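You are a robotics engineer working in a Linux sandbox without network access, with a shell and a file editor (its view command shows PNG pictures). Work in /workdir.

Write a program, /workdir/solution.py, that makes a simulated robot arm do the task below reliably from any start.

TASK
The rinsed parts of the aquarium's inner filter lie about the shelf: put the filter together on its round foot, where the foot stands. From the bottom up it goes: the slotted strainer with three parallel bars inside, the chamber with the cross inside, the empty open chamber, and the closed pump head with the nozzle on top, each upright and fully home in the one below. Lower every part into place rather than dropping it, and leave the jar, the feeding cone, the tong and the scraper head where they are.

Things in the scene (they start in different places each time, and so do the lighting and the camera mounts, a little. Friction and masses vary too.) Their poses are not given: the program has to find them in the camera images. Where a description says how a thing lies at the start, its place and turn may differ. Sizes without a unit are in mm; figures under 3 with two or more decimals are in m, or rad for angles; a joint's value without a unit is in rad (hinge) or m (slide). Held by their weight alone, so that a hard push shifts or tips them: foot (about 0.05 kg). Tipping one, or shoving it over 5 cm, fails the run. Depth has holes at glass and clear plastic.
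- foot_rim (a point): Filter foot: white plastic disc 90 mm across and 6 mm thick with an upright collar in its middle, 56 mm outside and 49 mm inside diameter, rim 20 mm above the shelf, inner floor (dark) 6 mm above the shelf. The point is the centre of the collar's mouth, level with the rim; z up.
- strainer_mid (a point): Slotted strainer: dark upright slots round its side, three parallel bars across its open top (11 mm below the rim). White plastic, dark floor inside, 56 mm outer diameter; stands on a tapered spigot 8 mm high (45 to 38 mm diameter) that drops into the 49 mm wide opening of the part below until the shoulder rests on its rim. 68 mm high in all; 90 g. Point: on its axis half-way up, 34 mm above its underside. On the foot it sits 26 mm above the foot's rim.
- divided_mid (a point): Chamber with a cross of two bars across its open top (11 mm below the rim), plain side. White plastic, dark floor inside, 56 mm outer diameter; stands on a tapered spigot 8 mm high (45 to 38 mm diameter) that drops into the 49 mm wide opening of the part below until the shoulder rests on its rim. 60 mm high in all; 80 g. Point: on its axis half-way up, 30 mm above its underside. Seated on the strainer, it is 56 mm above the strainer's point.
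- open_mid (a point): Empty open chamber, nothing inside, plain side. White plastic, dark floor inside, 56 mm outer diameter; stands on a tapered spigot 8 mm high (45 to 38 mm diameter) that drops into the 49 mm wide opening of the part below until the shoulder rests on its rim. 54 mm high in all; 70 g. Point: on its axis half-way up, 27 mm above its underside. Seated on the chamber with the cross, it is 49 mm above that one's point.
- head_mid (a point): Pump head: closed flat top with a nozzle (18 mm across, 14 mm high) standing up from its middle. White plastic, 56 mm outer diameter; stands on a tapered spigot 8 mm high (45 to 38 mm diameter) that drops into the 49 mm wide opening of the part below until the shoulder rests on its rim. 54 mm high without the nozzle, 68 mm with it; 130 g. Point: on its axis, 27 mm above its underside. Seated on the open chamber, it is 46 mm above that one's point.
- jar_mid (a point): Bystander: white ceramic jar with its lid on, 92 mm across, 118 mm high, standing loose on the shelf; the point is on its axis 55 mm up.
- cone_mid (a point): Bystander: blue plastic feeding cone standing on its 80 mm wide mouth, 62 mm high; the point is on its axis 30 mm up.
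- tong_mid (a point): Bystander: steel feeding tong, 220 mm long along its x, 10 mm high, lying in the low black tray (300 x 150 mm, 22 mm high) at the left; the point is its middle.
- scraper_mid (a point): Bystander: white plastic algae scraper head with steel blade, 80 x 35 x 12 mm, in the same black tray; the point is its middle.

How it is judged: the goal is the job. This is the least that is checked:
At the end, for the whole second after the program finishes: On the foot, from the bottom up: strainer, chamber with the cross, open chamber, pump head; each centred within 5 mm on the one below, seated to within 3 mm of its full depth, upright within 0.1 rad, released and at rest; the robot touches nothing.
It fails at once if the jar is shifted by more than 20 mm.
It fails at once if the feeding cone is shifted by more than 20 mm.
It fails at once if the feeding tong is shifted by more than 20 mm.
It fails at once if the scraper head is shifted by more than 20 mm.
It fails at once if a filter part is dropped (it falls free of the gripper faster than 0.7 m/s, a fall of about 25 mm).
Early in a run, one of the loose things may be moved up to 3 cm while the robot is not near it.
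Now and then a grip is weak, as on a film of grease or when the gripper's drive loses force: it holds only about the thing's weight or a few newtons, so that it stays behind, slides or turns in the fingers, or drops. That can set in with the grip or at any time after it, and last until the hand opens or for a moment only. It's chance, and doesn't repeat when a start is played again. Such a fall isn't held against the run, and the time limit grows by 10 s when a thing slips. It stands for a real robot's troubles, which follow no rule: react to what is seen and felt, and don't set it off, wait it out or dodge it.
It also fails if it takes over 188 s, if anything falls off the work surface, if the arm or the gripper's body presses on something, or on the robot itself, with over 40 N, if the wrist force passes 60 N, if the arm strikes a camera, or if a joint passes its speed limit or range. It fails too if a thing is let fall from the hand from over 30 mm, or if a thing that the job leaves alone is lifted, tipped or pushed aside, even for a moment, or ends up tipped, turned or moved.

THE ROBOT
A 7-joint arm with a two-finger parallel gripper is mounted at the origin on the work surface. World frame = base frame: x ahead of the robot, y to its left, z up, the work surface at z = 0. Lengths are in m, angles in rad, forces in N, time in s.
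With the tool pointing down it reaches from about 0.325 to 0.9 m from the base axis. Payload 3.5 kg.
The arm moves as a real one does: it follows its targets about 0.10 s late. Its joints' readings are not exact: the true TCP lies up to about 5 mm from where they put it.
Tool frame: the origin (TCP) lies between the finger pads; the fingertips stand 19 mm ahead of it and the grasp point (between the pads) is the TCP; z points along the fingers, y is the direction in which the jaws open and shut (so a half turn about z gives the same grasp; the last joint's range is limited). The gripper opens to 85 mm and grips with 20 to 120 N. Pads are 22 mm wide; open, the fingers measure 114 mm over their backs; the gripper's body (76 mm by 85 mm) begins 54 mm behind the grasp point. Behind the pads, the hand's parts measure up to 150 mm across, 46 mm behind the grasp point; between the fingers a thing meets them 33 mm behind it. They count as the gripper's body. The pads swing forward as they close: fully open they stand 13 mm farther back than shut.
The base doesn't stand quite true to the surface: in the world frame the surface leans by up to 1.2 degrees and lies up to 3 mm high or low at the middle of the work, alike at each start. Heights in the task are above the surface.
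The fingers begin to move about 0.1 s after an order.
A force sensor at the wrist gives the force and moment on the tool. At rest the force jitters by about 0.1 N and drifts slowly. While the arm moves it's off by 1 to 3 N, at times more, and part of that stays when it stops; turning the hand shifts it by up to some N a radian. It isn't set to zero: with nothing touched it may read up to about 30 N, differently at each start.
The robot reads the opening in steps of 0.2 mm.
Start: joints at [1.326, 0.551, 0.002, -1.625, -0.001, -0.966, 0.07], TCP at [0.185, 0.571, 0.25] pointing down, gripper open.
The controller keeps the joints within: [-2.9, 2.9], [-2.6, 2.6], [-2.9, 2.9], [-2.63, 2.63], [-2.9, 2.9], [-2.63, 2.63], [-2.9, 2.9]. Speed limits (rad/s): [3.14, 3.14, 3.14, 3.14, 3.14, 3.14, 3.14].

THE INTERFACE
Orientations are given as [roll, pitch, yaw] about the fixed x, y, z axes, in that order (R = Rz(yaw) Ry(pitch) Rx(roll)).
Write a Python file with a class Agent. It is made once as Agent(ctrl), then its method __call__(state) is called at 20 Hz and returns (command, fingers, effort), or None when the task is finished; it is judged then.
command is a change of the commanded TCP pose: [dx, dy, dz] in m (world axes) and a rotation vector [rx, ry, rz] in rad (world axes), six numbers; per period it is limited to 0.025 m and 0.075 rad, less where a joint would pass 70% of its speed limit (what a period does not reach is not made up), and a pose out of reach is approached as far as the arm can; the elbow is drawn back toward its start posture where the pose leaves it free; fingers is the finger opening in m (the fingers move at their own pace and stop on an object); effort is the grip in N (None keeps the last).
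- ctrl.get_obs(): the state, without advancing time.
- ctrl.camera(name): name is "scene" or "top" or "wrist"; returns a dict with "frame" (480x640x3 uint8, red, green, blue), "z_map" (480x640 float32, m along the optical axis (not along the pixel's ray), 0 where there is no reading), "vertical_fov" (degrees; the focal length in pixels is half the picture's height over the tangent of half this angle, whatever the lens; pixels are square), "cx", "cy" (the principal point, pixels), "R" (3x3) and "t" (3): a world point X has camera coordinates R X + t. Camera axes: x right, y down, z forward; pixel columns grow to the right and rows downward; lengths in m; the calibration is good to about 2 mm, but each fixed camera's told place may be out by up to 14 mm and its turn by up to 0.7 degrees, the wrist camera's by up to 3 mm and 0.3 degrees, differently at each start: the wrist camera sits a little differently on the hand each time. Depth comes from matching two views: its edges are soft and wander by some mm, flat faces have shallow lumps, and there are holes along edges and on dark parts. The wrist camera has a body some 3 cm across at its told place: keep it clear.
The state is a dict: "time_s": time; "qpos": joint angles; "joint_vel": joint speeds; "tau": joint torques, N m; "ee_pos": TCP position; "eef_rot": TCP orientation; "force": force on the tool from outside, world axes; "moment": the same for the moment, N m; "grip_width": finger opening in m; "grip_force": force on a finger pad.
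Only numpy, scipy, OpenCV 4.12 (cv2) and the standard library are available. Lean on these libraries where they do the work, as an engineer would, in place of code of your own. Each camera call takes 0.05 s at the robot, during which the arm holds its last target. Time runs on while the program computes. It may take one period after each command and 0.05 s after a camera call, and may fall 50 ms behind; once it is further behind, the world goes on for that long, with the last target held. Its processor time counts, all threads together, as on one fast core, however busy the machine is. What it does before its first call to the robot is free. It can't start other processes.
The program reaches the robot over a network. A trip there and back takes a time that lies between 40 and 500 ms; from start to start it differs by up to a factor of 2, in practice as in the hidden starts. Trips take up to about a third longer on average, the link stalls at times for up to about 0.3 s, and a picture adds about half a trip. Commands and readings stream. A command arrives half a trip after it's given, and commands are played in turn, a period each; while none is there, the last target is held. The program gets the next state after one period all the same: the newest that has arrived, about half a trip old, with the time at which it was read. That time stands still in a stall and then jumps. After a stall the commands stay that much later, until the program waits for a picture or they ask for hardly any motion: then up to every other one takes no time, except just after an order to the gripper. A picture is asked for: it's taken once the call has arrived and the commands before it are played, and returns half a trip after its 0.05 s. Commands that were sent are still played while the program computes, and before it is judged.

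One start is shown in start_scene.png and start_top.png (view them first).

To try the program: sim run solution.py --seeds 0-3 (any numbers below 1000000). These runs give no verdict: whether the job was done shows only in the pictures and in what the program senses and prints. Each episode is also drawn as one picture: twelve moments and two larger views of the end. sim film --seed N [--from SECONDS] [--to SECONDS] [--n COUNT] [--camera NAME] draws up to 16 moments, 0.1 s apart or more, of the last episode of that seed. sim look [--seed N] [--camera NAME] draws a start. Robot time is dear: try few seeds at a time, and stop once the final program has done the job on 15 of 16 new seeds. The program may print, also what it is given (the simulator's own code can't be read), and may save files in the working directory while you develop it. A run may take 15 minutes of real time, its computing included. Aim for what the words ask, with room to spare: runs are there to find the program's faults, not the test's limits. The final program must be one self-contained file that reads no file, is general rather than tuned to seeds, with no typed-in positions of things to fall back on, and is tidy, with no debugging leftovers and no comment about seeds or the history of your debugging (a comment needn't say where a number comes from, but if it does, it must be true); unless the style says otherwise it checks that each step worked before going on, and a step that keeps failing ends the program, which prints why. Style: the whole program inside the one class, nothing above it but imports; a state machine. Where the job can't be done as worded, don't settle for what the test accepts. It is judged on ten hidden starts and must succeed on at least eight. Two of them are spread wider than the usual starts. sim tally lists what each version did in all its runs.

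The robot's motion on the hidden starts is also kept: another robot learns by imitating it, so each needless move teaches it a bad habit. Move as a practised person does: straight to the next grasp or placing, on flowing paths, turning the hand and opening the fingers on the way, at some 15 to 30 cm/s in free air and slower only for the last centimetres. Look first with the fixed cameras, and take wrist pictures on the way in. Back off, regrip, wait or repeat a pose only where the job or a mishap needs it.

View /workdir/start_scene.png

View /workdir/start_top.png

```bash
cd /workdir; ls -la; sim --help; sim run --help; sim look --help; sim film --help; nproc; python3 -V
```

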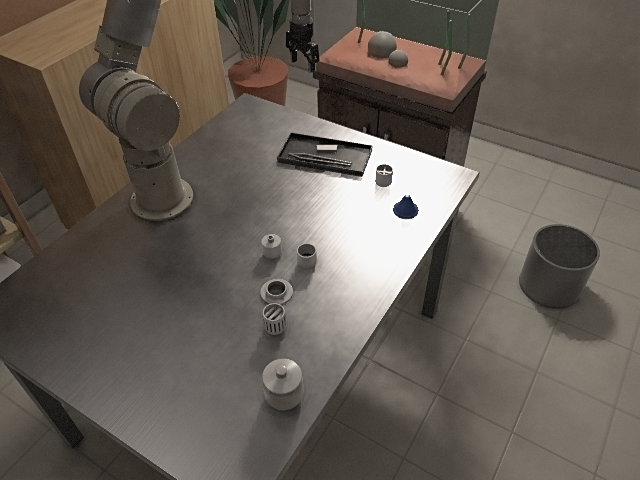

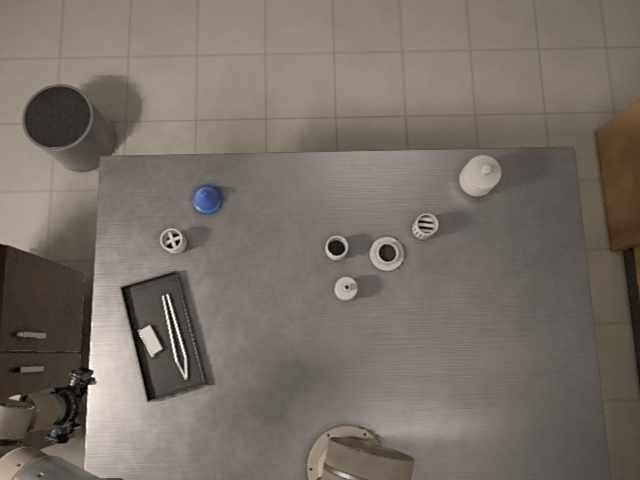

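```text
total 756
drwxr-xr-x  3 agent agent   4096 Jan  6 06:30 .
drwxr-xr-x 23 root  root    4096 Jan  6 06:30 ..
drwxr-xr-x  2 agent agent   4096 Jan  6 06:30 pics
-rw-r--r--  1 agent agent 396936 Jan  1  1970 start_scene.png
-rw-r--r--  1 agent agent 362736 Jan  1  1970 start_top.png
usage: sim [-h] {run,look,film,tally} ...

positional arguments:
  {run,look,film,tally}

options:
  -h, --help            show this help message and exit
usage: sim run [-h] [--seeds SEEDS] [--film] program

positional arguments:
  program

options:
  -h, --help     show this help message and exit
  --seeds SEEDS
  --film
usage: sim look [-h] [--seed SEED] [--camera CAMERA]

options:
  -h, --help       show this help message and exit
  --seed SEED
  --camera CAMERA
usage: sim film [-h] [--seed SEED] [--from START] [--to STOP] [--n N]
                [--camera CAMERA]

options:
  -h, --help       show this help message and exit
  --seed SEED
  --from START
  --to STOP
  --n N
  --camera CAMERA
4
Python 3.13.15
```

```bash
cd /workdir; mkdir -p data; cat > probe.py <<'E'
import numpy as np, pickle, time, glob
class Agent:
    def __init__(s, ctrl):
        s.c=ctrl; s.n=0
    def __call__(s, st):
        s.n+=1
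        if s.n==1:
            d={'st':st}
            for k in ['top','scene','wrist']:
                d[k]=s.c.camera(k); print(k, s.c.get_obs()['time_s'])
            i=len(glob.glob('/workdir/data/start*.pkl'))
            pickle.dump(d,open(f'/workdir/data/start{i}.pkl','wb'))
            if i==0:
                print(st)
                for k in ['top','scene','wrist']:
                    print({a:b for a,b in d[k].items() if a not in('frame','z_map')})
        if s.n>3: return None
        print(st['time_s'])
        return np.zeros(6),0.085,None
E
time sim run probe.py --seeds 0-5; ls data pics
```

```text
seed 0: ran (2.73 s)
  peaks (forces smoothed over 0.04 s; joint_speed as a share of its limit): {'wrist_N': 0.16, 'joint_speed': 0.0}
  printed:
    top 0.2667
    scene 0.65
    wrist 1.0583
    0.0
    1.1
    1.1417
seed 1: ran (2.41 s)
  peaks (forces smoothed over 0.04 s; joint_speed as a share of its limit): {'wrist_N': 0.16, 'joint_speed': 0.0}
  printed:
    top 0.2083
    scene 0.5083
    wrist 0.8
    {'time_s': 0.0, 'qpos': array([ 1.32580755e+00,  5.51427463e-01,  3.32297978e-03, -1.62457104e+00,
            8.49966635e-05, -9.65545972e-01,  7.02983501e-02]), 'joint_vel': array([-0.00329975, -0.00021339, -0.00018187,  0.00137871,  0.00010517,
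            0.00016448,  0.0005187 ]), 'tau': array([-1.26585676e-01, -7.00674834e+01, -5.81972628e+00,  1.87490621e+01,
           -1.21729695e+00, -1.10196349e-01,  4.14053248e-03]), 'ee_pos': array([0.18353457, 0.57133135, 0.25009506]), 'eef_rot': array([-3.13978273e+00,  7.61347104e-05,  1.25863886e+00]), 'force': array([  1.6619122 , -10.16021191,  -4.66505811]), 'moment': array([-0.1142687 ,  0.03076085, -0.11805875]), 'grip_force': 0.0, 'grip_width': 0.08537700000000001}
    {'vertical_fov': 44.86177300963426, 'cx': 316.1642735502826, 'cy': 242.52244637821306, 'R': array([[-0.03693274, -0.99906684, -0.02239236],
           [-0.9790505 ,  0.04066459, -0.19951569],
           [ 0.20024009,  0.01455459, -0.97963875]]), 't': array([0.09484249, 0.5370482 , 1.41570635])}
    {'vertical_fov': 45.58045820168285, 'cx': 316.4967926442378, 'cy': 237.4361208356441, 'R': array([[ 0.83495885,  0.55010387,  0.01514757],
           [ 0.3918113 , -0.57492026, -0.71829701],
           [-0.38642932,  0.60568344, -0.69557167]]), 't': array([-0.4905506 , -0.12797828,  1.82724075])}
    {'vertical_fov': 65.83430492935827, 'cx': 325.95425767360234, 'cy': 238.5746880418518, 'R': array([[ 0.95180847, -0.30668111, -0.0027062 ],
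           [-0.29253957, -0.91049801,  0.29225669],
           [-0.0920936 , -0.27738072, -0.95633608]]), 't': array([0.00147253, 0.53584052, 0.55450425])}
    0.0
    0.8333
    0.9
seed 2: ran (2.61 s)
  peaks (forces smoothed over 0.04 s; joint_speed as a share of its limit): {'wrist_N': 0.16, 'joint_speed': 0.0}
  printed:
    top 0.25
    scene 0.5917
    wrist 0.95
    0.0
    1.0
    1.05
seed 3: ran (2.51 s)
  peaks (forces smoothed over 0.04 s; joint_speed as a share of its limit): {'wrist_N': 0.16, 'joint_speed': 0.0}
  printed:
    top 0.225
    scene 0.55
    wrist 0.85
    0.0
    0.9083
    0.9583
seed 4: ran (2.27 s)
  peaks (forces smoothed over 0.04 s; joint_speed as a share of its limit): {'wrist_N': 0.16, 'joint_speed': 0.0}
  printed:
    top 0.1833
    scene 0.425
    wrist 0.6583
    0.0
    0.7167
    0.7583
seed 5: ran (2.53 s)
  peaks (forces smoothed over 0.04 s; joint_speed as a share of its limit): {'wrist_N': 0.16, 'joint_speed': 0.0}
  printed:
    top 0.2333
    scene 0.55
    wrist 0.8917
    0.0
    0.9417
    0.9917
seed 0 drawn, picture: /workdir/pics/film_6_0.png
seed 1 drawn, picture: /workdir/pics/film_6_1.png
seed 2 drawn, picture: /workdir/pics/film_6_2.png
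seed 3 drawn, picture: /workdir/pics/film_6_3.png
seed 4 drawn, picture: /workdir/pics/film_6_4.png
seed 5 drawn, picture: /workdir/pics/film_6_5.png
6 run
data:
start0.pkl
start1.pkl
start2.pkl
start3.pkl
start4.pkl
start5.pkl

pics:
film_6_0.png
film_6_1.png
film_6_2.png
film_6_3.png
film_6_4.png
film_6_5.png

real	0m30.645s
user	0m0.040s
sys	0m0.017s
```

```bash
cd /workdir; cat > view.py <<'E'
import pickle,numpy as np,cv2
from scipy.spatial.transform import Rotation as Ro
np.set_printoptions(precision=4,suppress=True)
def cloud(c):
    f=240/np.tan(np.radians(c['vertical_fov'])/2)
    v,u=np.mgrid[:480,:640]; z=c['z_map']
    P=np.stack([(u-c['cx'])/f*z,(v-c['cy'])/f*z,z],-1)
    return (P-c['t'])@c['R']
if __name__=='__main__':
  rows=[]
  for i in range(6):
    d=pickle.load(open(f'data/start{i}.pkl','rb'))
    rows.append(np.hstack([d[k]['frame'][...,::-1] for k in ['top','scene','wrist']]))
    st=d['st'];Rt=Ro.from_euler('xyz',st['eef_rot']).as_matrix()
    w=d['wrist'];C=-w['R'].T@w['t']
    print(Rt.T@(C-st['ee_pos']),'\n',Rt.T@w['R'].T, w['vertical_fov'],-d['top']['R'].T@d['top']['t'],-d['scene']['R'].T@d['scene']['t'])
  cv2.imwrite('a.png',np.vstack(rows[:3]));cv2.imwrite('b.png',np.vstack(rows[3:]))
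  d=pickle.load(open(f'data/start0.pkl','rb'))
  im=[]
  for k in ['top','scene']:
    X=cloud(d[k]);h=cv2.applyColorMap(np.clip((X[...,2]+.03)/.13*255,0,255).astype('u1'),cv2.COLORMAP_JET);h[d[k]['z_map']==0]=0
    im.append(cv2.resize(np.hstack([h,d[k]['frame'][...,::-1]]),None,fx=1.5,fy=1.5,interpolation=cv2.INTER_NEAREST))
  cv2.imwrite('c.png',np.vstack(im))
E
python3 view.py
```

View /workdir/a.png

View /workdir/b.png

View /workdir/c.png

```text
[ 0.0744 -0.0002 -0.1236] 
 [[ 0.0005 -0.9564 -0.2922]
 [ 1.      0.0007 -0.0007]
 [ 0.0009 -0.2922  0.9564]] 65.83430492935827 [0.2458 0.0523 1.4962] [ 1.1658 -0.9105  1.1865]
[ 0.0744 -0.0002 -0.1236] 
 [[ 0.0004 -0.9564 -0.2922]
 [ 1.      0.0007 -0.0007]
 [ 0.0009 -0.2922  0.9564]] 65.83430492935827 [0.2642 0.0653 1.5105] [ 1.1763 -0.879   1.2106]
[ 0.0744 -0.0001 -0.1236] 
 [[ 0.0004 -0.9564 -0.2922]
 [ 1.      0.0006 -0.0007]
 [ 0.0009 -0.2922  0.9564]] 65.83430492935827 [0.2763 0.049  1.5096] [ 1.1781 -0.8926  1.2124]
[ 0.0744 -0.0002 -0.1236] 
 [[ 0.0004 -0.9564 -0.2922]
 [ 1.      0.0007 -0.0007]
 [ 0.0009 -0.2922  0.9564]] 65.83430492935827 [0.2732 0.0388 1.4814] [ 1.1595 -0.8917  1.2327]
[ 0.0744 -0.0001 -0.1236] 
 [[ 0.0004 -0.9564 -0.2922]
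 [ 1.      0.0006 -0.0007]
 [ 0.0009 -0.2922  0.9564]] 65.83430492935827 [0.2485 0.038  1.4959] [ 1.1748 -0.87    1.219 ]
[ 0.0744 -0.0001 -0.1236] 
 [[ 0.0004 -0.9564 -0.2922]
 [ 1.      0.0006 -0.0007]
 [ 0.0009 -0.2922  0.9564]] 65.83430492935827 [0.2599 0.0616 1.4862] [ 1.1697 -0.8987  1.2152]
```

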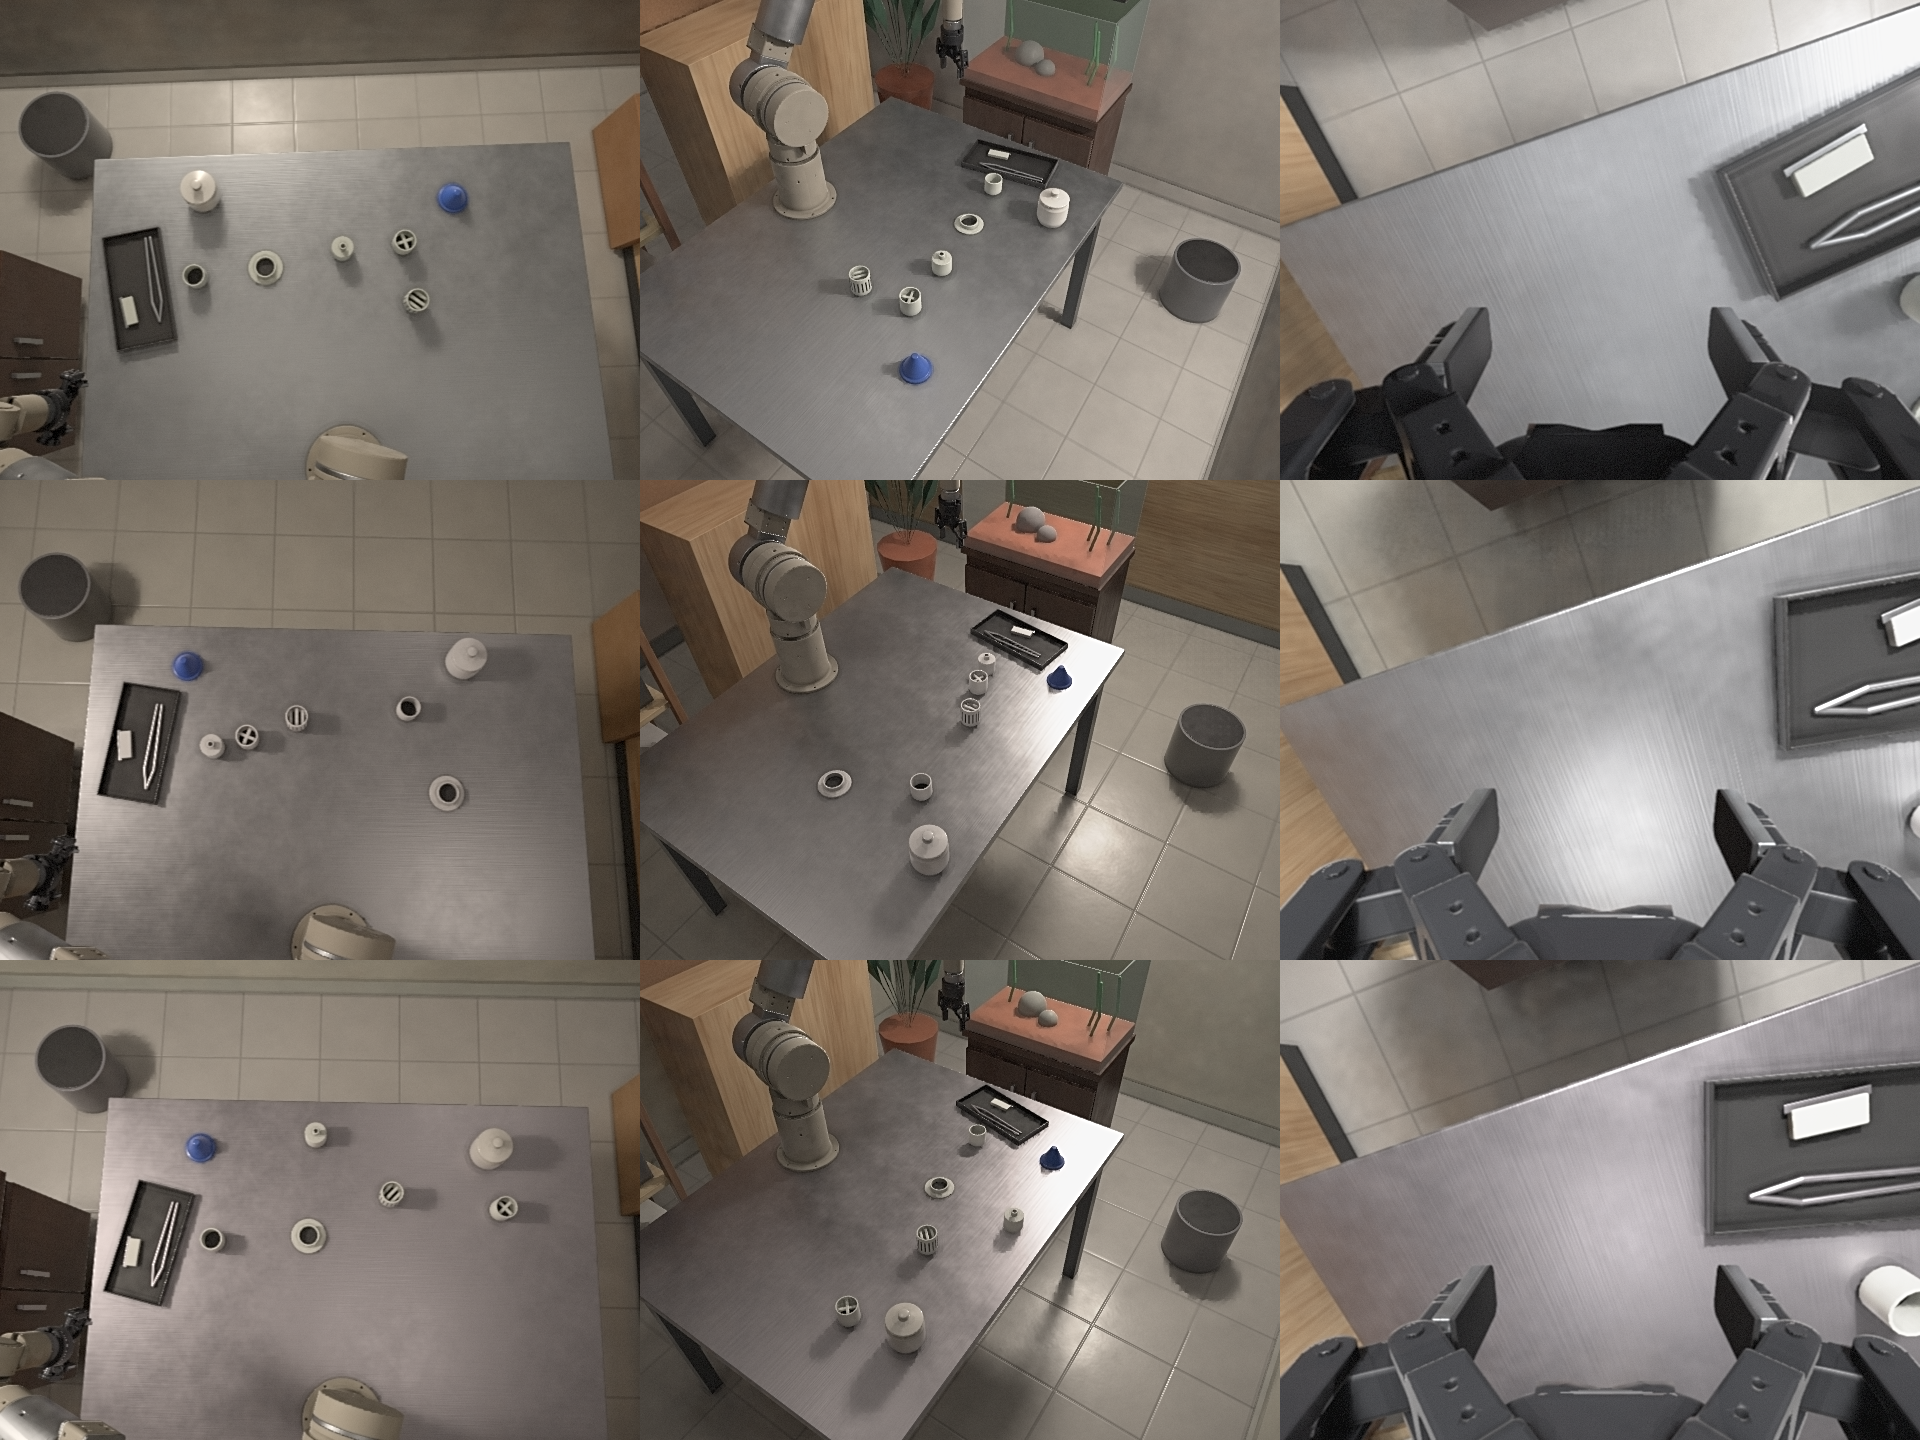

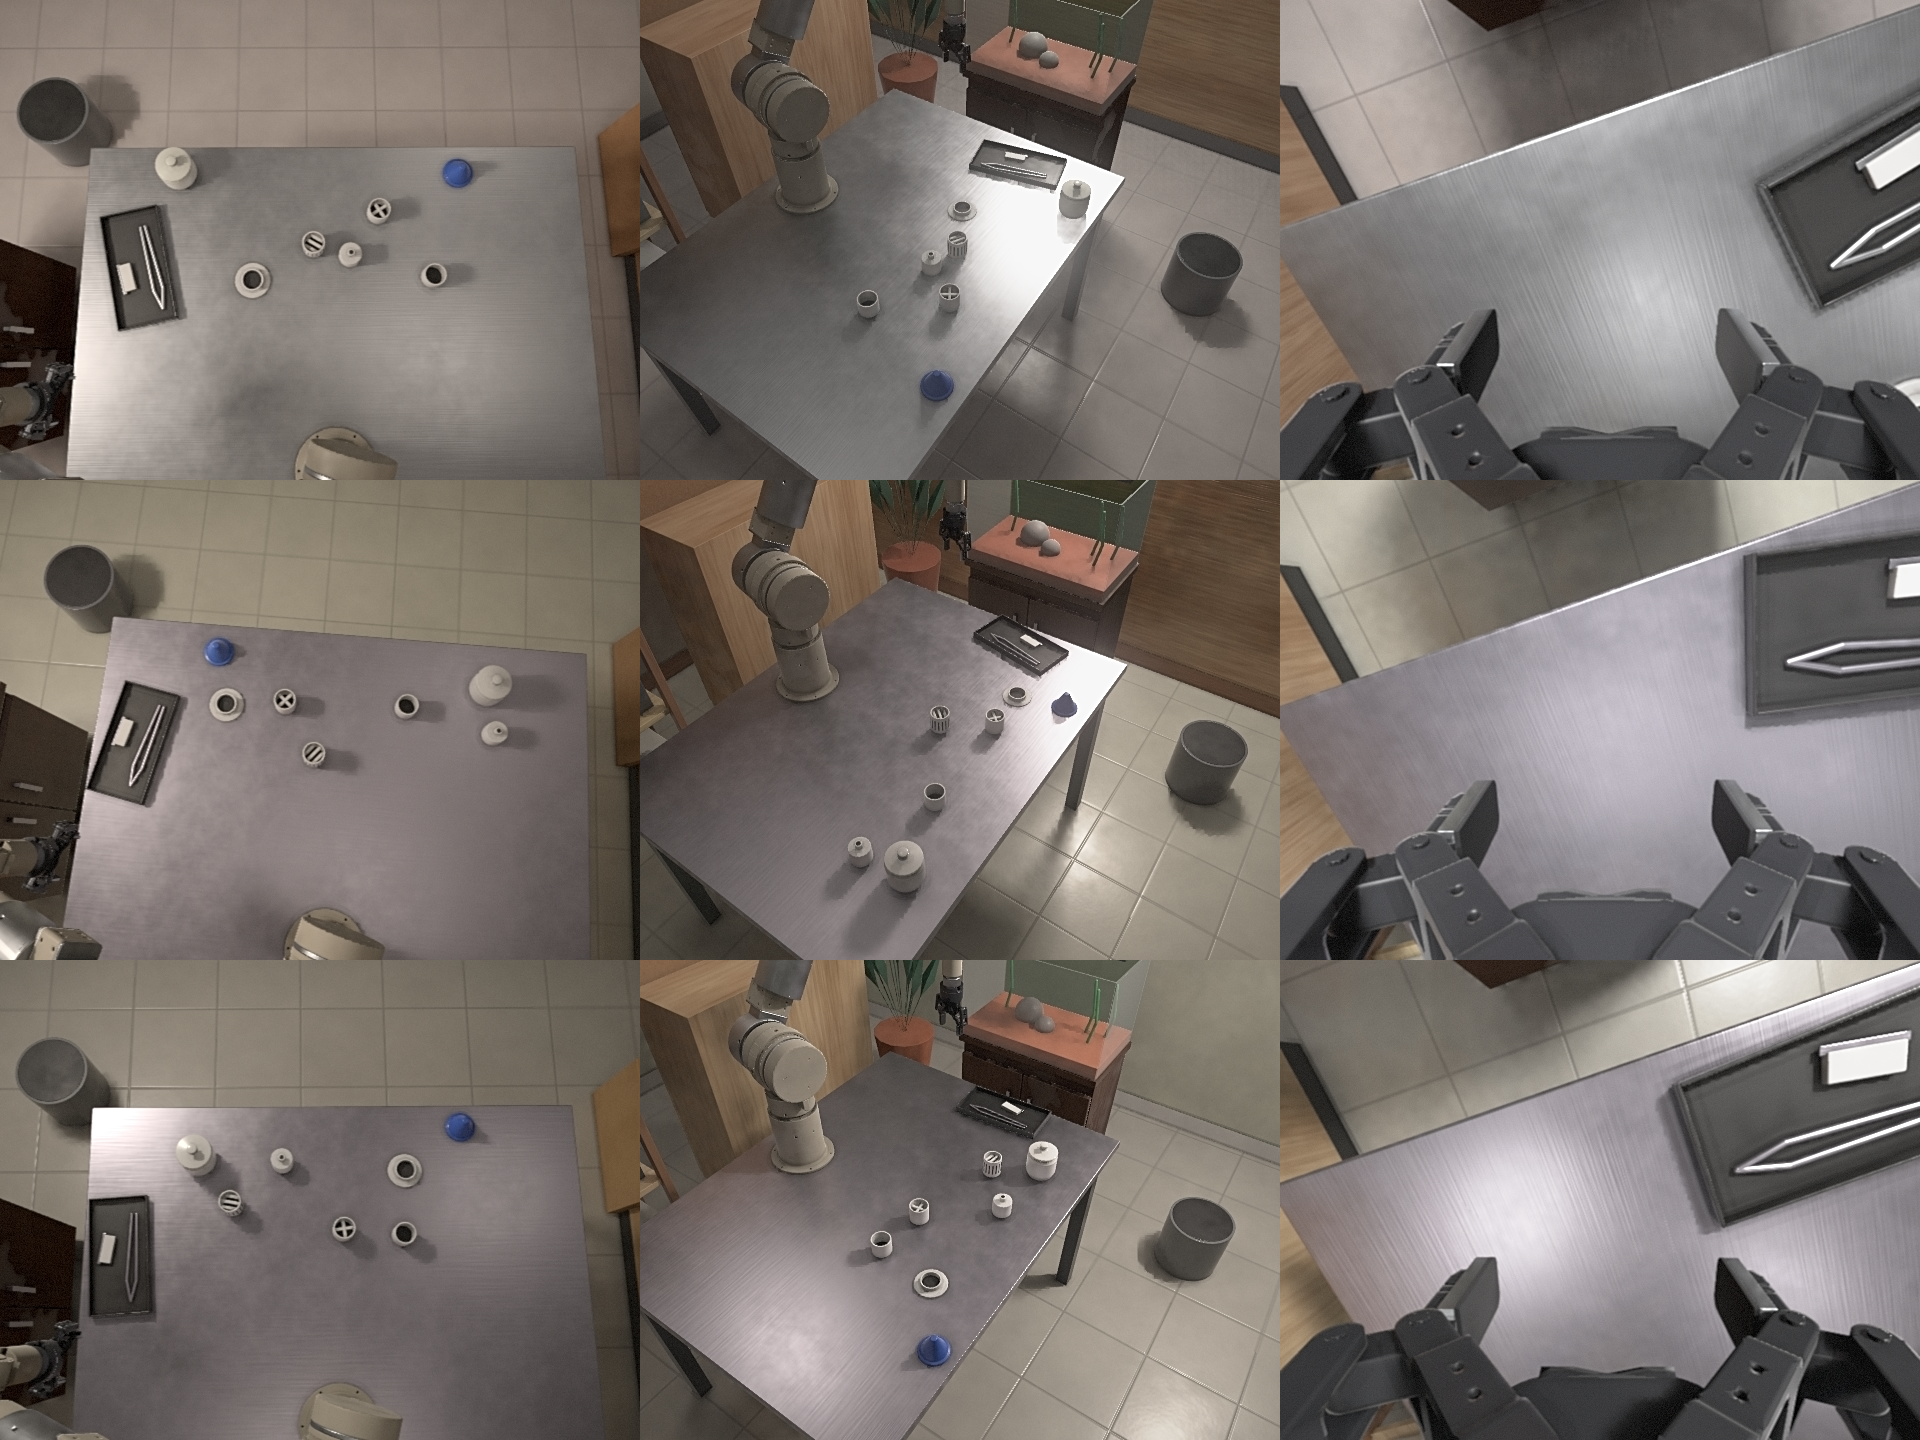

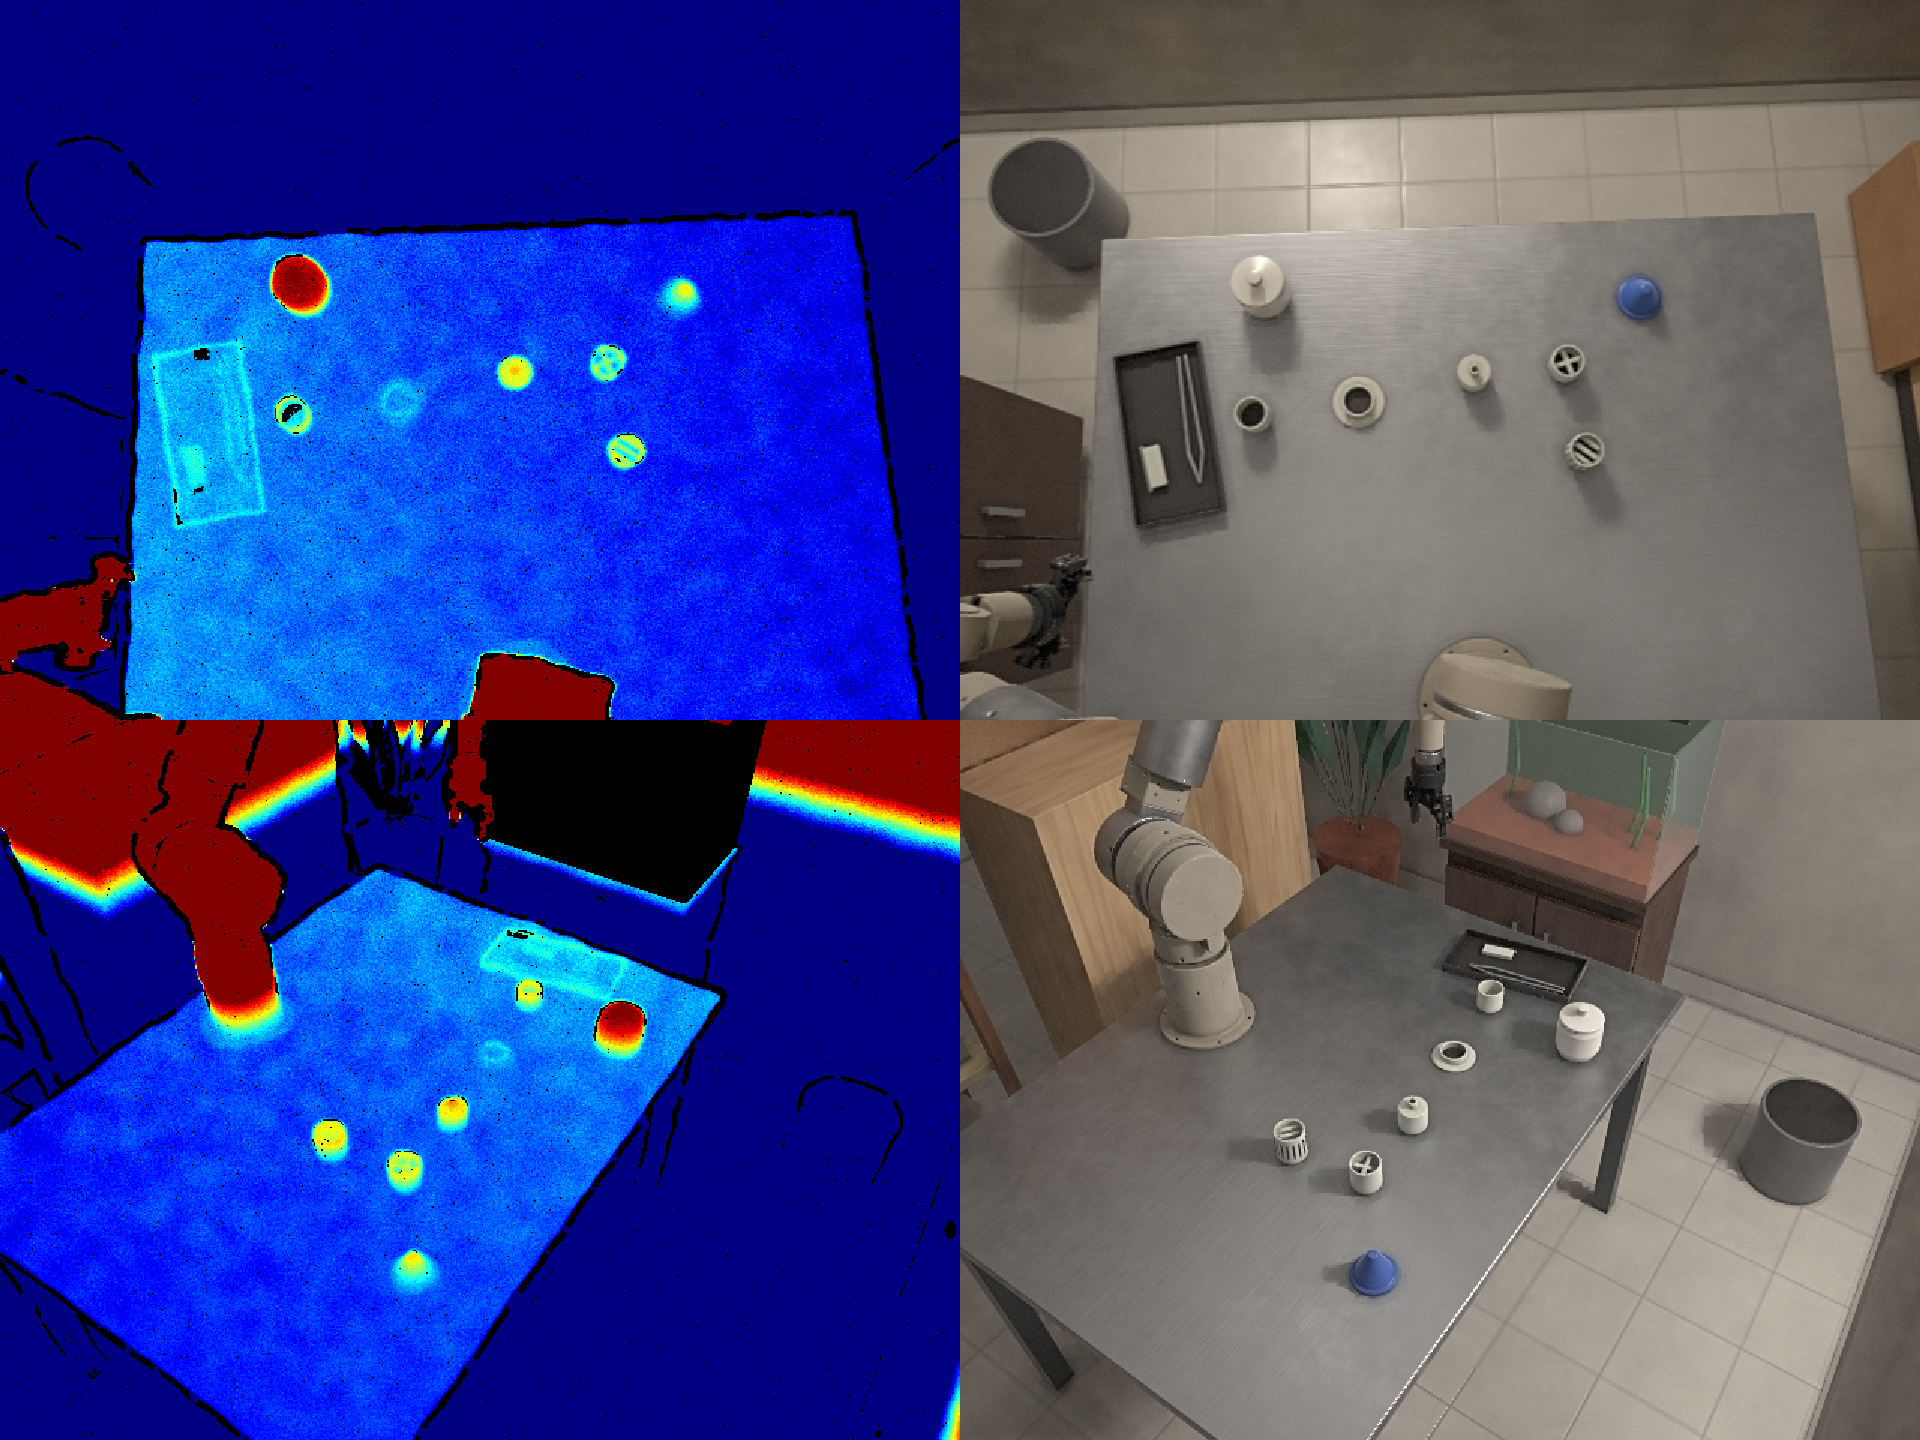

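```bash
cd /workdir; cat > top.py <<'E'
from view import *
from scipy import ndimage as ni
def plane(X,z):
    m=(z>0)&(abs(X[...,2])<.04)&(X[...,0]>.15)&(X[...,0]<.75)&(abs(X[...,1])<.5)
    P=X[m][::7];A=np.c_[P[:,:2],np.ones(len(P))];k=np.ones(len(P),bool)
    for t in(.015,.008,.005,.004):
        p=np.linalg.lstsq(A[k],P[k,2],rcond=None)[0];k=abs(A@p-P[:,2])<t
    return p,np.std((A@p-P[:,2])[k])
rows=[]
for i in range(6):
    d=pickle.load(open(f'data/start{i}.pkl','rb'))
    for k in['wrist','scene','top']:
        c=d[k];X=cloud(c);p,s=plane(X,c['z_map']);print(k,p,round(s,4),'mid',round(p@[.55,0,1],4))
    H=X[...,2]-X[...,:2]@p[:2]-p[2];H[c['z_map']==0]=0
    m=(cv2.medianBlur(H.astype('f4'),3)>.008)&(X[...,0]>.2)&(X[...,0]<.9)&(abs(X[...,1])<.6)
    m=ni.binary_fill_holes(ni.binary_closing(m,iterations=1));L,n=ni.label(m);r=[];r2=[]
    for j in range(1,n+1):
        q=L==j
        if 100<q.sum()<2000:
            v,u=[int(a.mean()) for a in np.nonzero(q)]
            print('  ',q.sum(),X[q&(c['z_map']>0)].mean(0),np.percentile(H[q],[50,90,99]))
            r.append(np.vstack([c['frame'][v-24:v+24,u-24:u+24,::-1],cv2.applyColorMap(np.clip(H[v-24:v+24,u-24:u+24]/.08*255,0,255).astype('u1'),cv2.COLORMAP_JET)]))
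    r=(r+[r[0]*0]*8)[:8];rows.append(np.hstack(r))
cv2.imwrite('a.png',cv2.resize(np.hstack([np.vstack(rows[:3]),np.vstack(rows[3:])]),None,fx=2.6,fy=2.6,interpolation=cv2.INTER_CUBIC))
E
python3 top.py
```

View /workdir/a.png

```text
wrist [ 0.0068  0.0238 -0.0071] 0.0014 mid -0.0034
scene [ 0.0035  0.0141 -0.0038] 0.0021 mid -0.0019
top [-0.0026  0.0188 -0.0047] 0.0021 mid -0.0061
   1379 [0.6833 0.363  0.0786] [0.0907 0.1014 0.1153]
   640 [ 0.6532 -0.2869  0.0167] [0.0248 0.0543 0.0646]
   1357 [0.4372 0.5001 0.0147] [0.0109 0.0168 0.0216]
   520 [ 0.5405 -0.1525  0.0238] [0.0342 0.0465 0.0527]
   519 [0.527  0.0057 0.0367] [0.0493 0.0591 0.0669]
   575 [0.4904 0.2067 0.0078] [0.0097 0.0151 0.019 ]
   551 [0.4708 0.386  0.0263] [0.0192 0.0385 0.0452]
   531 [ 0.3868 -0.1718  0.0302] [0.0416 0.0531 0.0596]
   387 [0.3942 0.5587 0.0191] [0.0147 0.02   0.0231]
   703 [0.2144 0.5704 0.3692] [0.3401 0.4956 0.5179]
wrist [ 0.0093  0.0208 -0.0071] 0.0013 mid -0.0019
scene [0.0009 0.0192 0.0052] 0.0021 mid 0.0056
top [0.0053 0.0114 0.0112] 0.0021 mid 0.0141
   1409 [ 0.7323 -0.3336  0.0865] [0.0886 0.1008 0.1188]
   547 [0.7109 0.3884 0.0484] [0.0252 0.0545 0.0653]
   357 [0.6216 0.5427 0.0329] [0.0121 0.0176 0.0218]
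   534 [0.5032 0.4338 0.0309] [0.012  0.0173 0.021 ]
   576 [ 0.6091 -0.1902  0.0393] [0.0248 0.0408 0.0456]
   509 [0.5757 0.1011 0.0532] [0.0372 0.0536 0.0601]
   466 [0.5241 0.2244 0.0469] [0.031  0.0442 0.0503]
   367 [0.504  0.5371 0.0333] [0.0135 0.018  0.0214]
   537 [0.4971 0.3112 0.0638] [0.0519 0.0627 0.0705]
   228 [0.4383 0.587  0.0328] [0.0124 0.0177 0.0224]
   549 [ 0.3946 -0.2885  0.02  ] [0.0099 0.015  0.0185]
   114 [0.3642 0.5186 0.0305] [0.0118 0.0161 0.0209]
   1604 [0.2246 0.546  0.4246] [0.3985 0.5162 0.5712]
wrist [ 0.0062  0.0244 -0.0077] 0.0015 mid -0.0043
scene [ 0.0042  0.0044 -0.0115] 0.0021 mid -0.0092
top [-0.0011  0.0016  0.0079] 0.0021 mid 0.0073
   505 [0.7116 0.0699 0.0518] [0.0502 0.0601 0.0694]
   1468 [ 0.6749 -0.376   0.0822] [0.0885 0.0988 0.1159]
   585 [0.6753 0.372  0.0368] [0.0264 0.0525 0.0609]
   328 [0.507  0.5438 0.0205] [0.0119 0.0183 0.0221]
   567 [ 0.5619 -0.1249  0.0446] [0.0382 0.0536 0.0586]
   720 [0.372  0.4731 0.0199] [0.0115 0.0168 0.0212]
   635 [ 0.5315 -0.4148  0.0413] [0.0367 0.0478 0.0537]
   168 [0.5006 0.4401 0.0176] [0.01   0.0136 0.0164]
   505 [0.4357 0.3286 0.0316] [0.0212 0.0376 0.0456]
   352 [0.4039 0.5339 0.0214] [0.0132 0.0188 0.0229]
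   1284 [0.2165 0.5406 0.4287] [0.4023 0.5501 0.5848]
wrist [ 0.0051  0.0228 -0.0072] 0.0015 mid -0.0044
scene [-0.0072  0.0176  0.0249] 0.0021 mid 0.021
top [-0.0013  0.0107  0.0059] 0.0021 mid 0.0052
   1336 [0.7431 0.3957 0.0858] [0.0886 0.0996 0.1153]
   630 [ 0.7418 -0.3261  0.0278] [0.0221 0.0503 0.0629]
   532 [ 0.6375 -0.1149  0.0363] [0.033  0.0459 0.0513]
   337 [0.5913 0.4528 0.0219] [0.0116 0.0169 0.0206]
   288 [0.5965 0.5861 0.024 ] [0.0126 0.0185 0.0226]
   512 [0.5544 0.0504 0.0441] [0.0389 0.0534 0.0583]
   537 [ 0.5279 -0.0385  0.0501] [0.0512 0.0605 0.07  ]
   584 [ 0.4727 -0.2505  0.0244] [0.0198 0.0371 0.0418]
   447 [0.4762 0.5278 0.0251] [0.0144 0.0194 0.0237]
   289 [0.4637 0.2132 0.0181] [0.0103 0.0156 0.0184]
   236 [0.4269 0.556  0.0235] [0.012  0.0177 0.0223]
   231 [0.3919 0.4257 0.0214] [0.0115 0.0165 0.0196]
   1474 [0.2235 0.5473 0.4158] [0.3986 0.5034 0.5251]
wrist [ 0.0019  0.0154 -0.0053] 0.0011 mid -0.0043
scene [-0.0038  0.0079  0.0124] 0.0021 mid 0.0103
top [-0.0031  0.0088 -0.0084] 0.0021 mid -0.0101
   620 [0.7283 0.3387 0.019 ] [0.0227 0.0512 0.0638]
   1445 [ 0.6705 -0.367   0.0636] [0.0897 0.1008 0.116 ]
   264 [0.6078 0.5644 0.0069] [0.0117 0.0179 0.0243]
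   612 [0.6014 0.1531 0.0229] [0.0325 0.0463 0.0534]
   1916 [0.4543 0.4936 0.0043] [0.0097 0.0153 0.0207]
   523 [0.5836 0.3121 0.0027] [0.0101 0.0156 0.0194]
   500 [ 0.6134 -0.1654  0.014 ] [0.0229 0.0401 0.0481]
   380 [0.4942 0.5654 0.0089] [0.0142 0.0196 0.0229]
   601 [ 0.5546 -0.3907  0.0295] [0.0501 0.0606 0.0708]
   557 [0.4691 0.0664 0.0269] [0.039  0.0516 0.0581]
   975 [0.2175 0.5543 0.3804] [0.3785 0.5002 0.5216]
wrist [ 0.0031  0.0176 -0.0074] 0.0011 mid -0.0057
scene [-0.0019  0.0037 -0.0005] 0.0021 mid -0.0015
top [ 0.0013  0.0083 -0.0065] 0.0021 mid -0.0057
   528 [ 0.7427 -0.3378  0.0216] [0.0282 0.0543 0.0633]
   1420 [0.6659 0.3499 0.0742] [0.0888 0.1006 0.1156]
   524 [0.6546 0.1361 0.0388] [0.0487 0.06   0.0701]
   138 [ 0.65   -0.2007  0.0031] [0.01   0.0149 0.0192]
   181 [ 0.6188 -0.1694  0.0034] [0.0105 0.015  0.018 ]
   545 [0.5469 0.2651 0.0362] [0.0414 0.0543 0.0597]
   319 [0.5602 0.5433 0.0099] [0.0111 0.016  0.0198]
   1596 [0.3983 0.5073 0.009 ] [0.0105 0.0163 0.0217]
   482 [ 0.4784 -0.0225  0.0256] [0.0318 0.0451 0.0503]
   549 [ 0.4607 -0.1717  0.0164] [0.0207 0.0386 0.0453]
   343 [0.4382 0.5815 0.0126] [0.0135 0.019  0.0217]
   1306 [0.2186 0.5482 0.409 ] [0.3984 0.5178 0.5751]
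```

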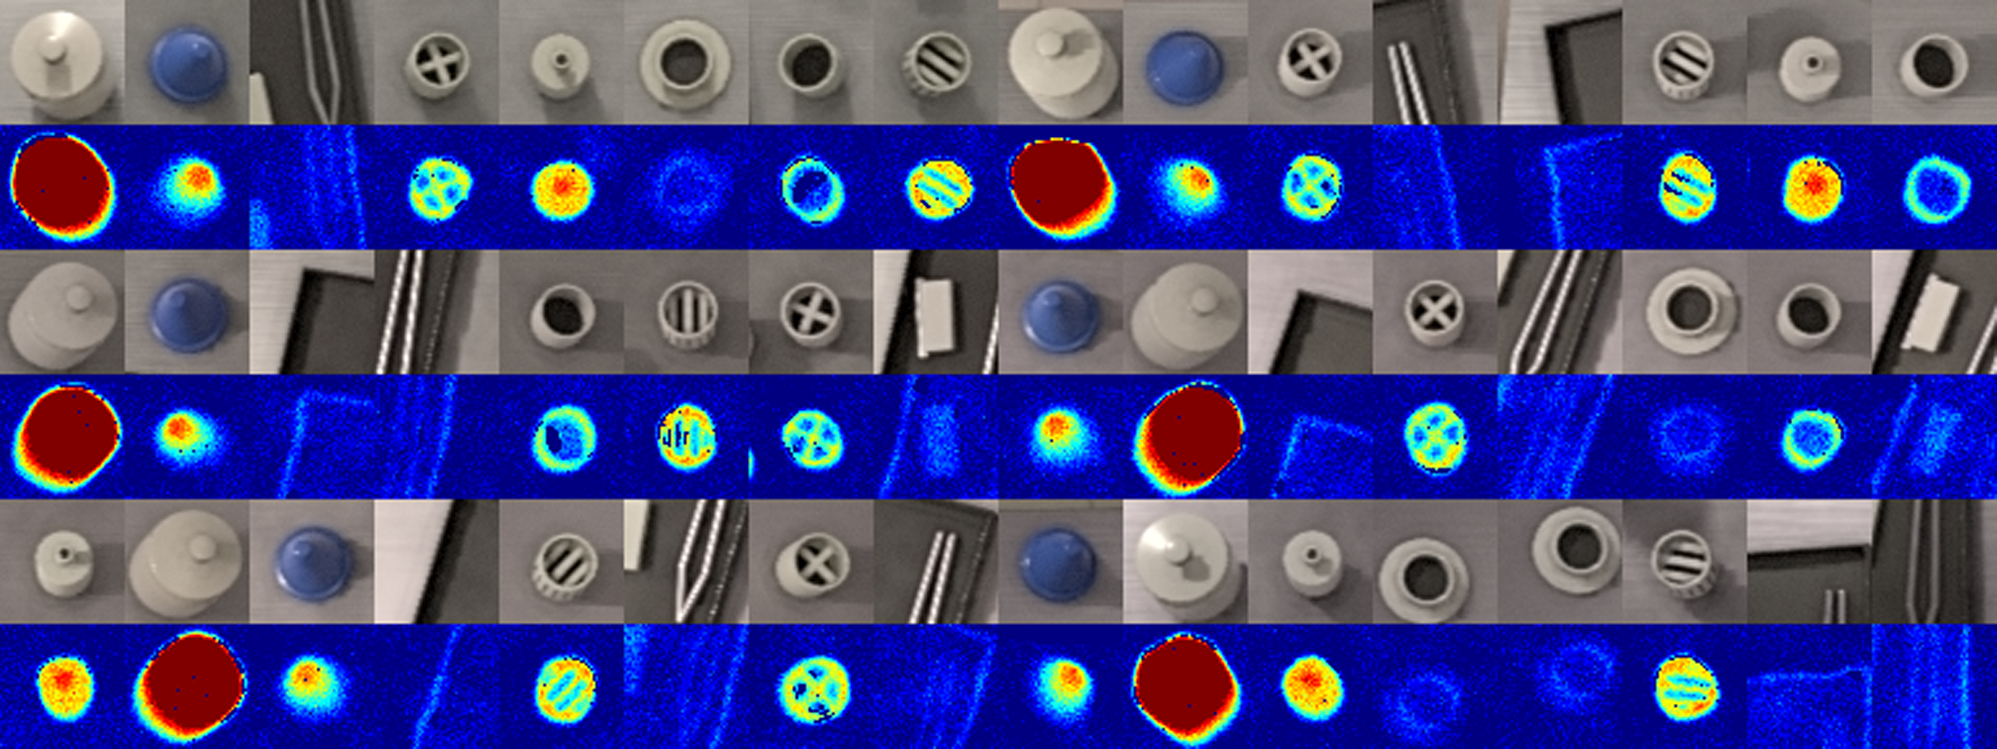

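```bash
cd /workdir; cat > probe2.py <<'E'
import numpy as np, pickle, cv2
from scipy import ndimage as ni
from scipy.spatial.transform import Rotation as Ro
def cloud(c):
    f=240/np.tan(np.radians(c['vertical_fov'])/2)
    v,u=np.mgrid[:480,:640]; z=c['z_map']
    P=np.stack([(u-c['cx'])/f*z,(v-c['cy'])/f*z,z],-1)
    return (P-c['t'])@c['R']
def plane(X,z):
    m=(z>0)&(abs(X[...,2])<.04)&(X[...,0]>.15)&(X[...,0]<.75)&(abs(X[...,1])<.5)
    P=X[m][::7];A=np.c_[P[:,:2],np.ones(len(P))];k=np.ones(len(P),bool)
    for t in(.015,.008,.005,.004):
        p=np.linalg.lstsq(A[k],P[k,2],rcond=None)[0];k=abs(A@p-P[:,2])<t
    return p
class Agent:
    def __init__(s, ctrl):
        s.c=ctrl; s.g=s.run(); s.log=[]; s.pics=[]; s.w=.085
    def __call__(s, st):
        s.st=st
        r=next(s.g,None)
        if r is None:
            pickle.dump((s.log,s.pics),open(f'/workdir/data/p2_{abs(s.log[0][0]["force"][0]):.3f}.pkl','wb')); return None
        s.log.append((st,s.p.copy(),s.yaw,s.w))
        return r,s.w,30
    def move(s,p,yaw=None,T=None):
        p0=s.p.copy();y0=s.yaw;yaw=y0 if yaw is None else yaw
        n=int((T or max(.6,np.linalg.norm(p-p0)/.18,abs(yaw-y0)/.6))*20)
        for i in range(1,n+1):
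            u=(1-np.cos(np.pi*i/n))/2;q=p0+u*(p-p0);y=y0+u*(yaw-y0)
            d=np.r_[q-s.p,0,0,y-s.yaw];s.p=q;s.yaw=y;yield d
    def wait(s,n):
        for i in range(n): yield np.zeros(6)
    def pic(s,n,k='wrist'):
        c=s.c.camera(k);s.pics.append((n,c,s.c.get_obs(),s.p.copy(),s.yaw));return c
    def run(s):
        s.p=s.st['ee_pos'].copy();s.yaw=s.st['eef_rot'][2]
        c=s.pic('top','top');X=cloud(c);p=plane(X,c['z_map'])
        H=X[...,2]-X[...,:2]@p[:2]-p[2];H[c['z_map']==0]=0
        m=(cv2.medianBlur(H.astype('f4'),3)>.007)&(X[...,0]>.3)&(X[...,0]<.9)&(abs(X[...,1])<.41)
        m=ni.binary_fill_holes(ni.binary_closing(m,iterations=2));L,n=ni.label(m);B=[]
        for j in range(1,n+1):
            q=(L==j)&(c['z_map']>0);col=c['frame'][q].mean(0)
            if 250<q.sum()<1100 and col[2]<col[0]*1.3: B.append((X[q].mean(0),np.percentile(H[q],90)))
        B.sort(key=lambda b:-b[0][1]);print(B)
        for b,h in B:
            yield from s.move(np.r_[b[:2],.15],0.)
            s.pic('hover');yield from s.wait(4);s.pic('hover2')
        b=min([b for b in B if b[1]>.03],key=lambda b:abs(b[1]-.046))[0]
        yield from s.move(np.r_[b[:2],.12],0.);yield from s.wait(4)
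        c=s.pic('low');X=cloud(c);p=plane(X,c['z_map']);H=X[...,2]-X[...,:2]@p[:2]-p[2]
        q=(c['z_map']>0)&(H>.053)&(H<.065)&(np.linalg.norm(X[...,:2]-b[:2],axis=-1)<.055)
        (x,y),r=cv2.minEnclosingCircle(X[q][:,:2].astype('f4'));z0=p@[x,y,1];print(x,y,r,z0)
        g=np.array([x,y,z0+.038])
        yield from s.move(np.r_[x,y,.11]);yield from s.move(g);yield from s.wait(4);s.pic('around')
        s.w=0.04;yield from s.wait(20);s.pic('held')
        yield from s.move(g+[0,0,.09]);yield from s.wait(4);s.pic('lifted')
        f=min(B,key=lambda b:b[1])[0]
        yield from s.move(np.r_[f[:2]-[.04,0],.12]);yield from s.wait(4);s.pic('foot40')
        yield from s.move(np.r_[f[:2]-[.02,0],.10]);yield from s.wait(4);s.pic('foot20')
        yield from s.move(np.r_[f[:2],.10]);yield from s.wait(4);s.pic('foot0')
        yield from s.move(g+[0,0,.09]);yield from s.move(g+[0,0,.004]);yield from s.wait(10)
        f0=s.st['force'][2]
        for i in range(40):
            if s.st['force'][2]-f0>4:break
            s.p=s.p-[0,0,.0003];yield np.array([0,0,-.0003,0,0,0])
        yield from s.wait(10);s.w=.085;yield from s.wait(15)
        yield from s.move(g+[0,0,.09])
E
time sim run probe2.py --seeds 1; ls data
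```

```text
seed 1: ran (27.82 s, 0.13 s of it while the program computed)
  peaks (forces smoothed over 0.04 s; joint_speed as a share of its limit): {'wrist_N': 22.58, 'joint_speed': 0.2}
  printed:
    [(array([0.470042  , 0.38345147, 0.02592988]), np.float64(0.039336470562523373)), (array([0.49059161, 0.20681011, 0.00737379]), np.float64(0.01463514324298635)), (array([0.52860748, 0.00418096, 0.03469466]), np.float64(0.058753059090132176)), (array([ 0.54103143, -0.15263631,  0.02286374]), np.float64(0.046499252304126805)), (array([ 0.38707445, -0.17234811,  0.0291338 ]), np.float64(0.05310912262516877))]
    0.5509244203567505 -0.16756880283355713 0.029386483132839203 -0.00022628743816961608
seed 1 drawn, picture: /workdir/pics/film_7_1.png
1 run
p2_1.662.pkl
start0.pkl
start1.pkl
start2.pkl
start3.pkl
start4.pkl
start5.pkl

real	0m55.115s
user	0m0.038s
sys	0m0.021s
```

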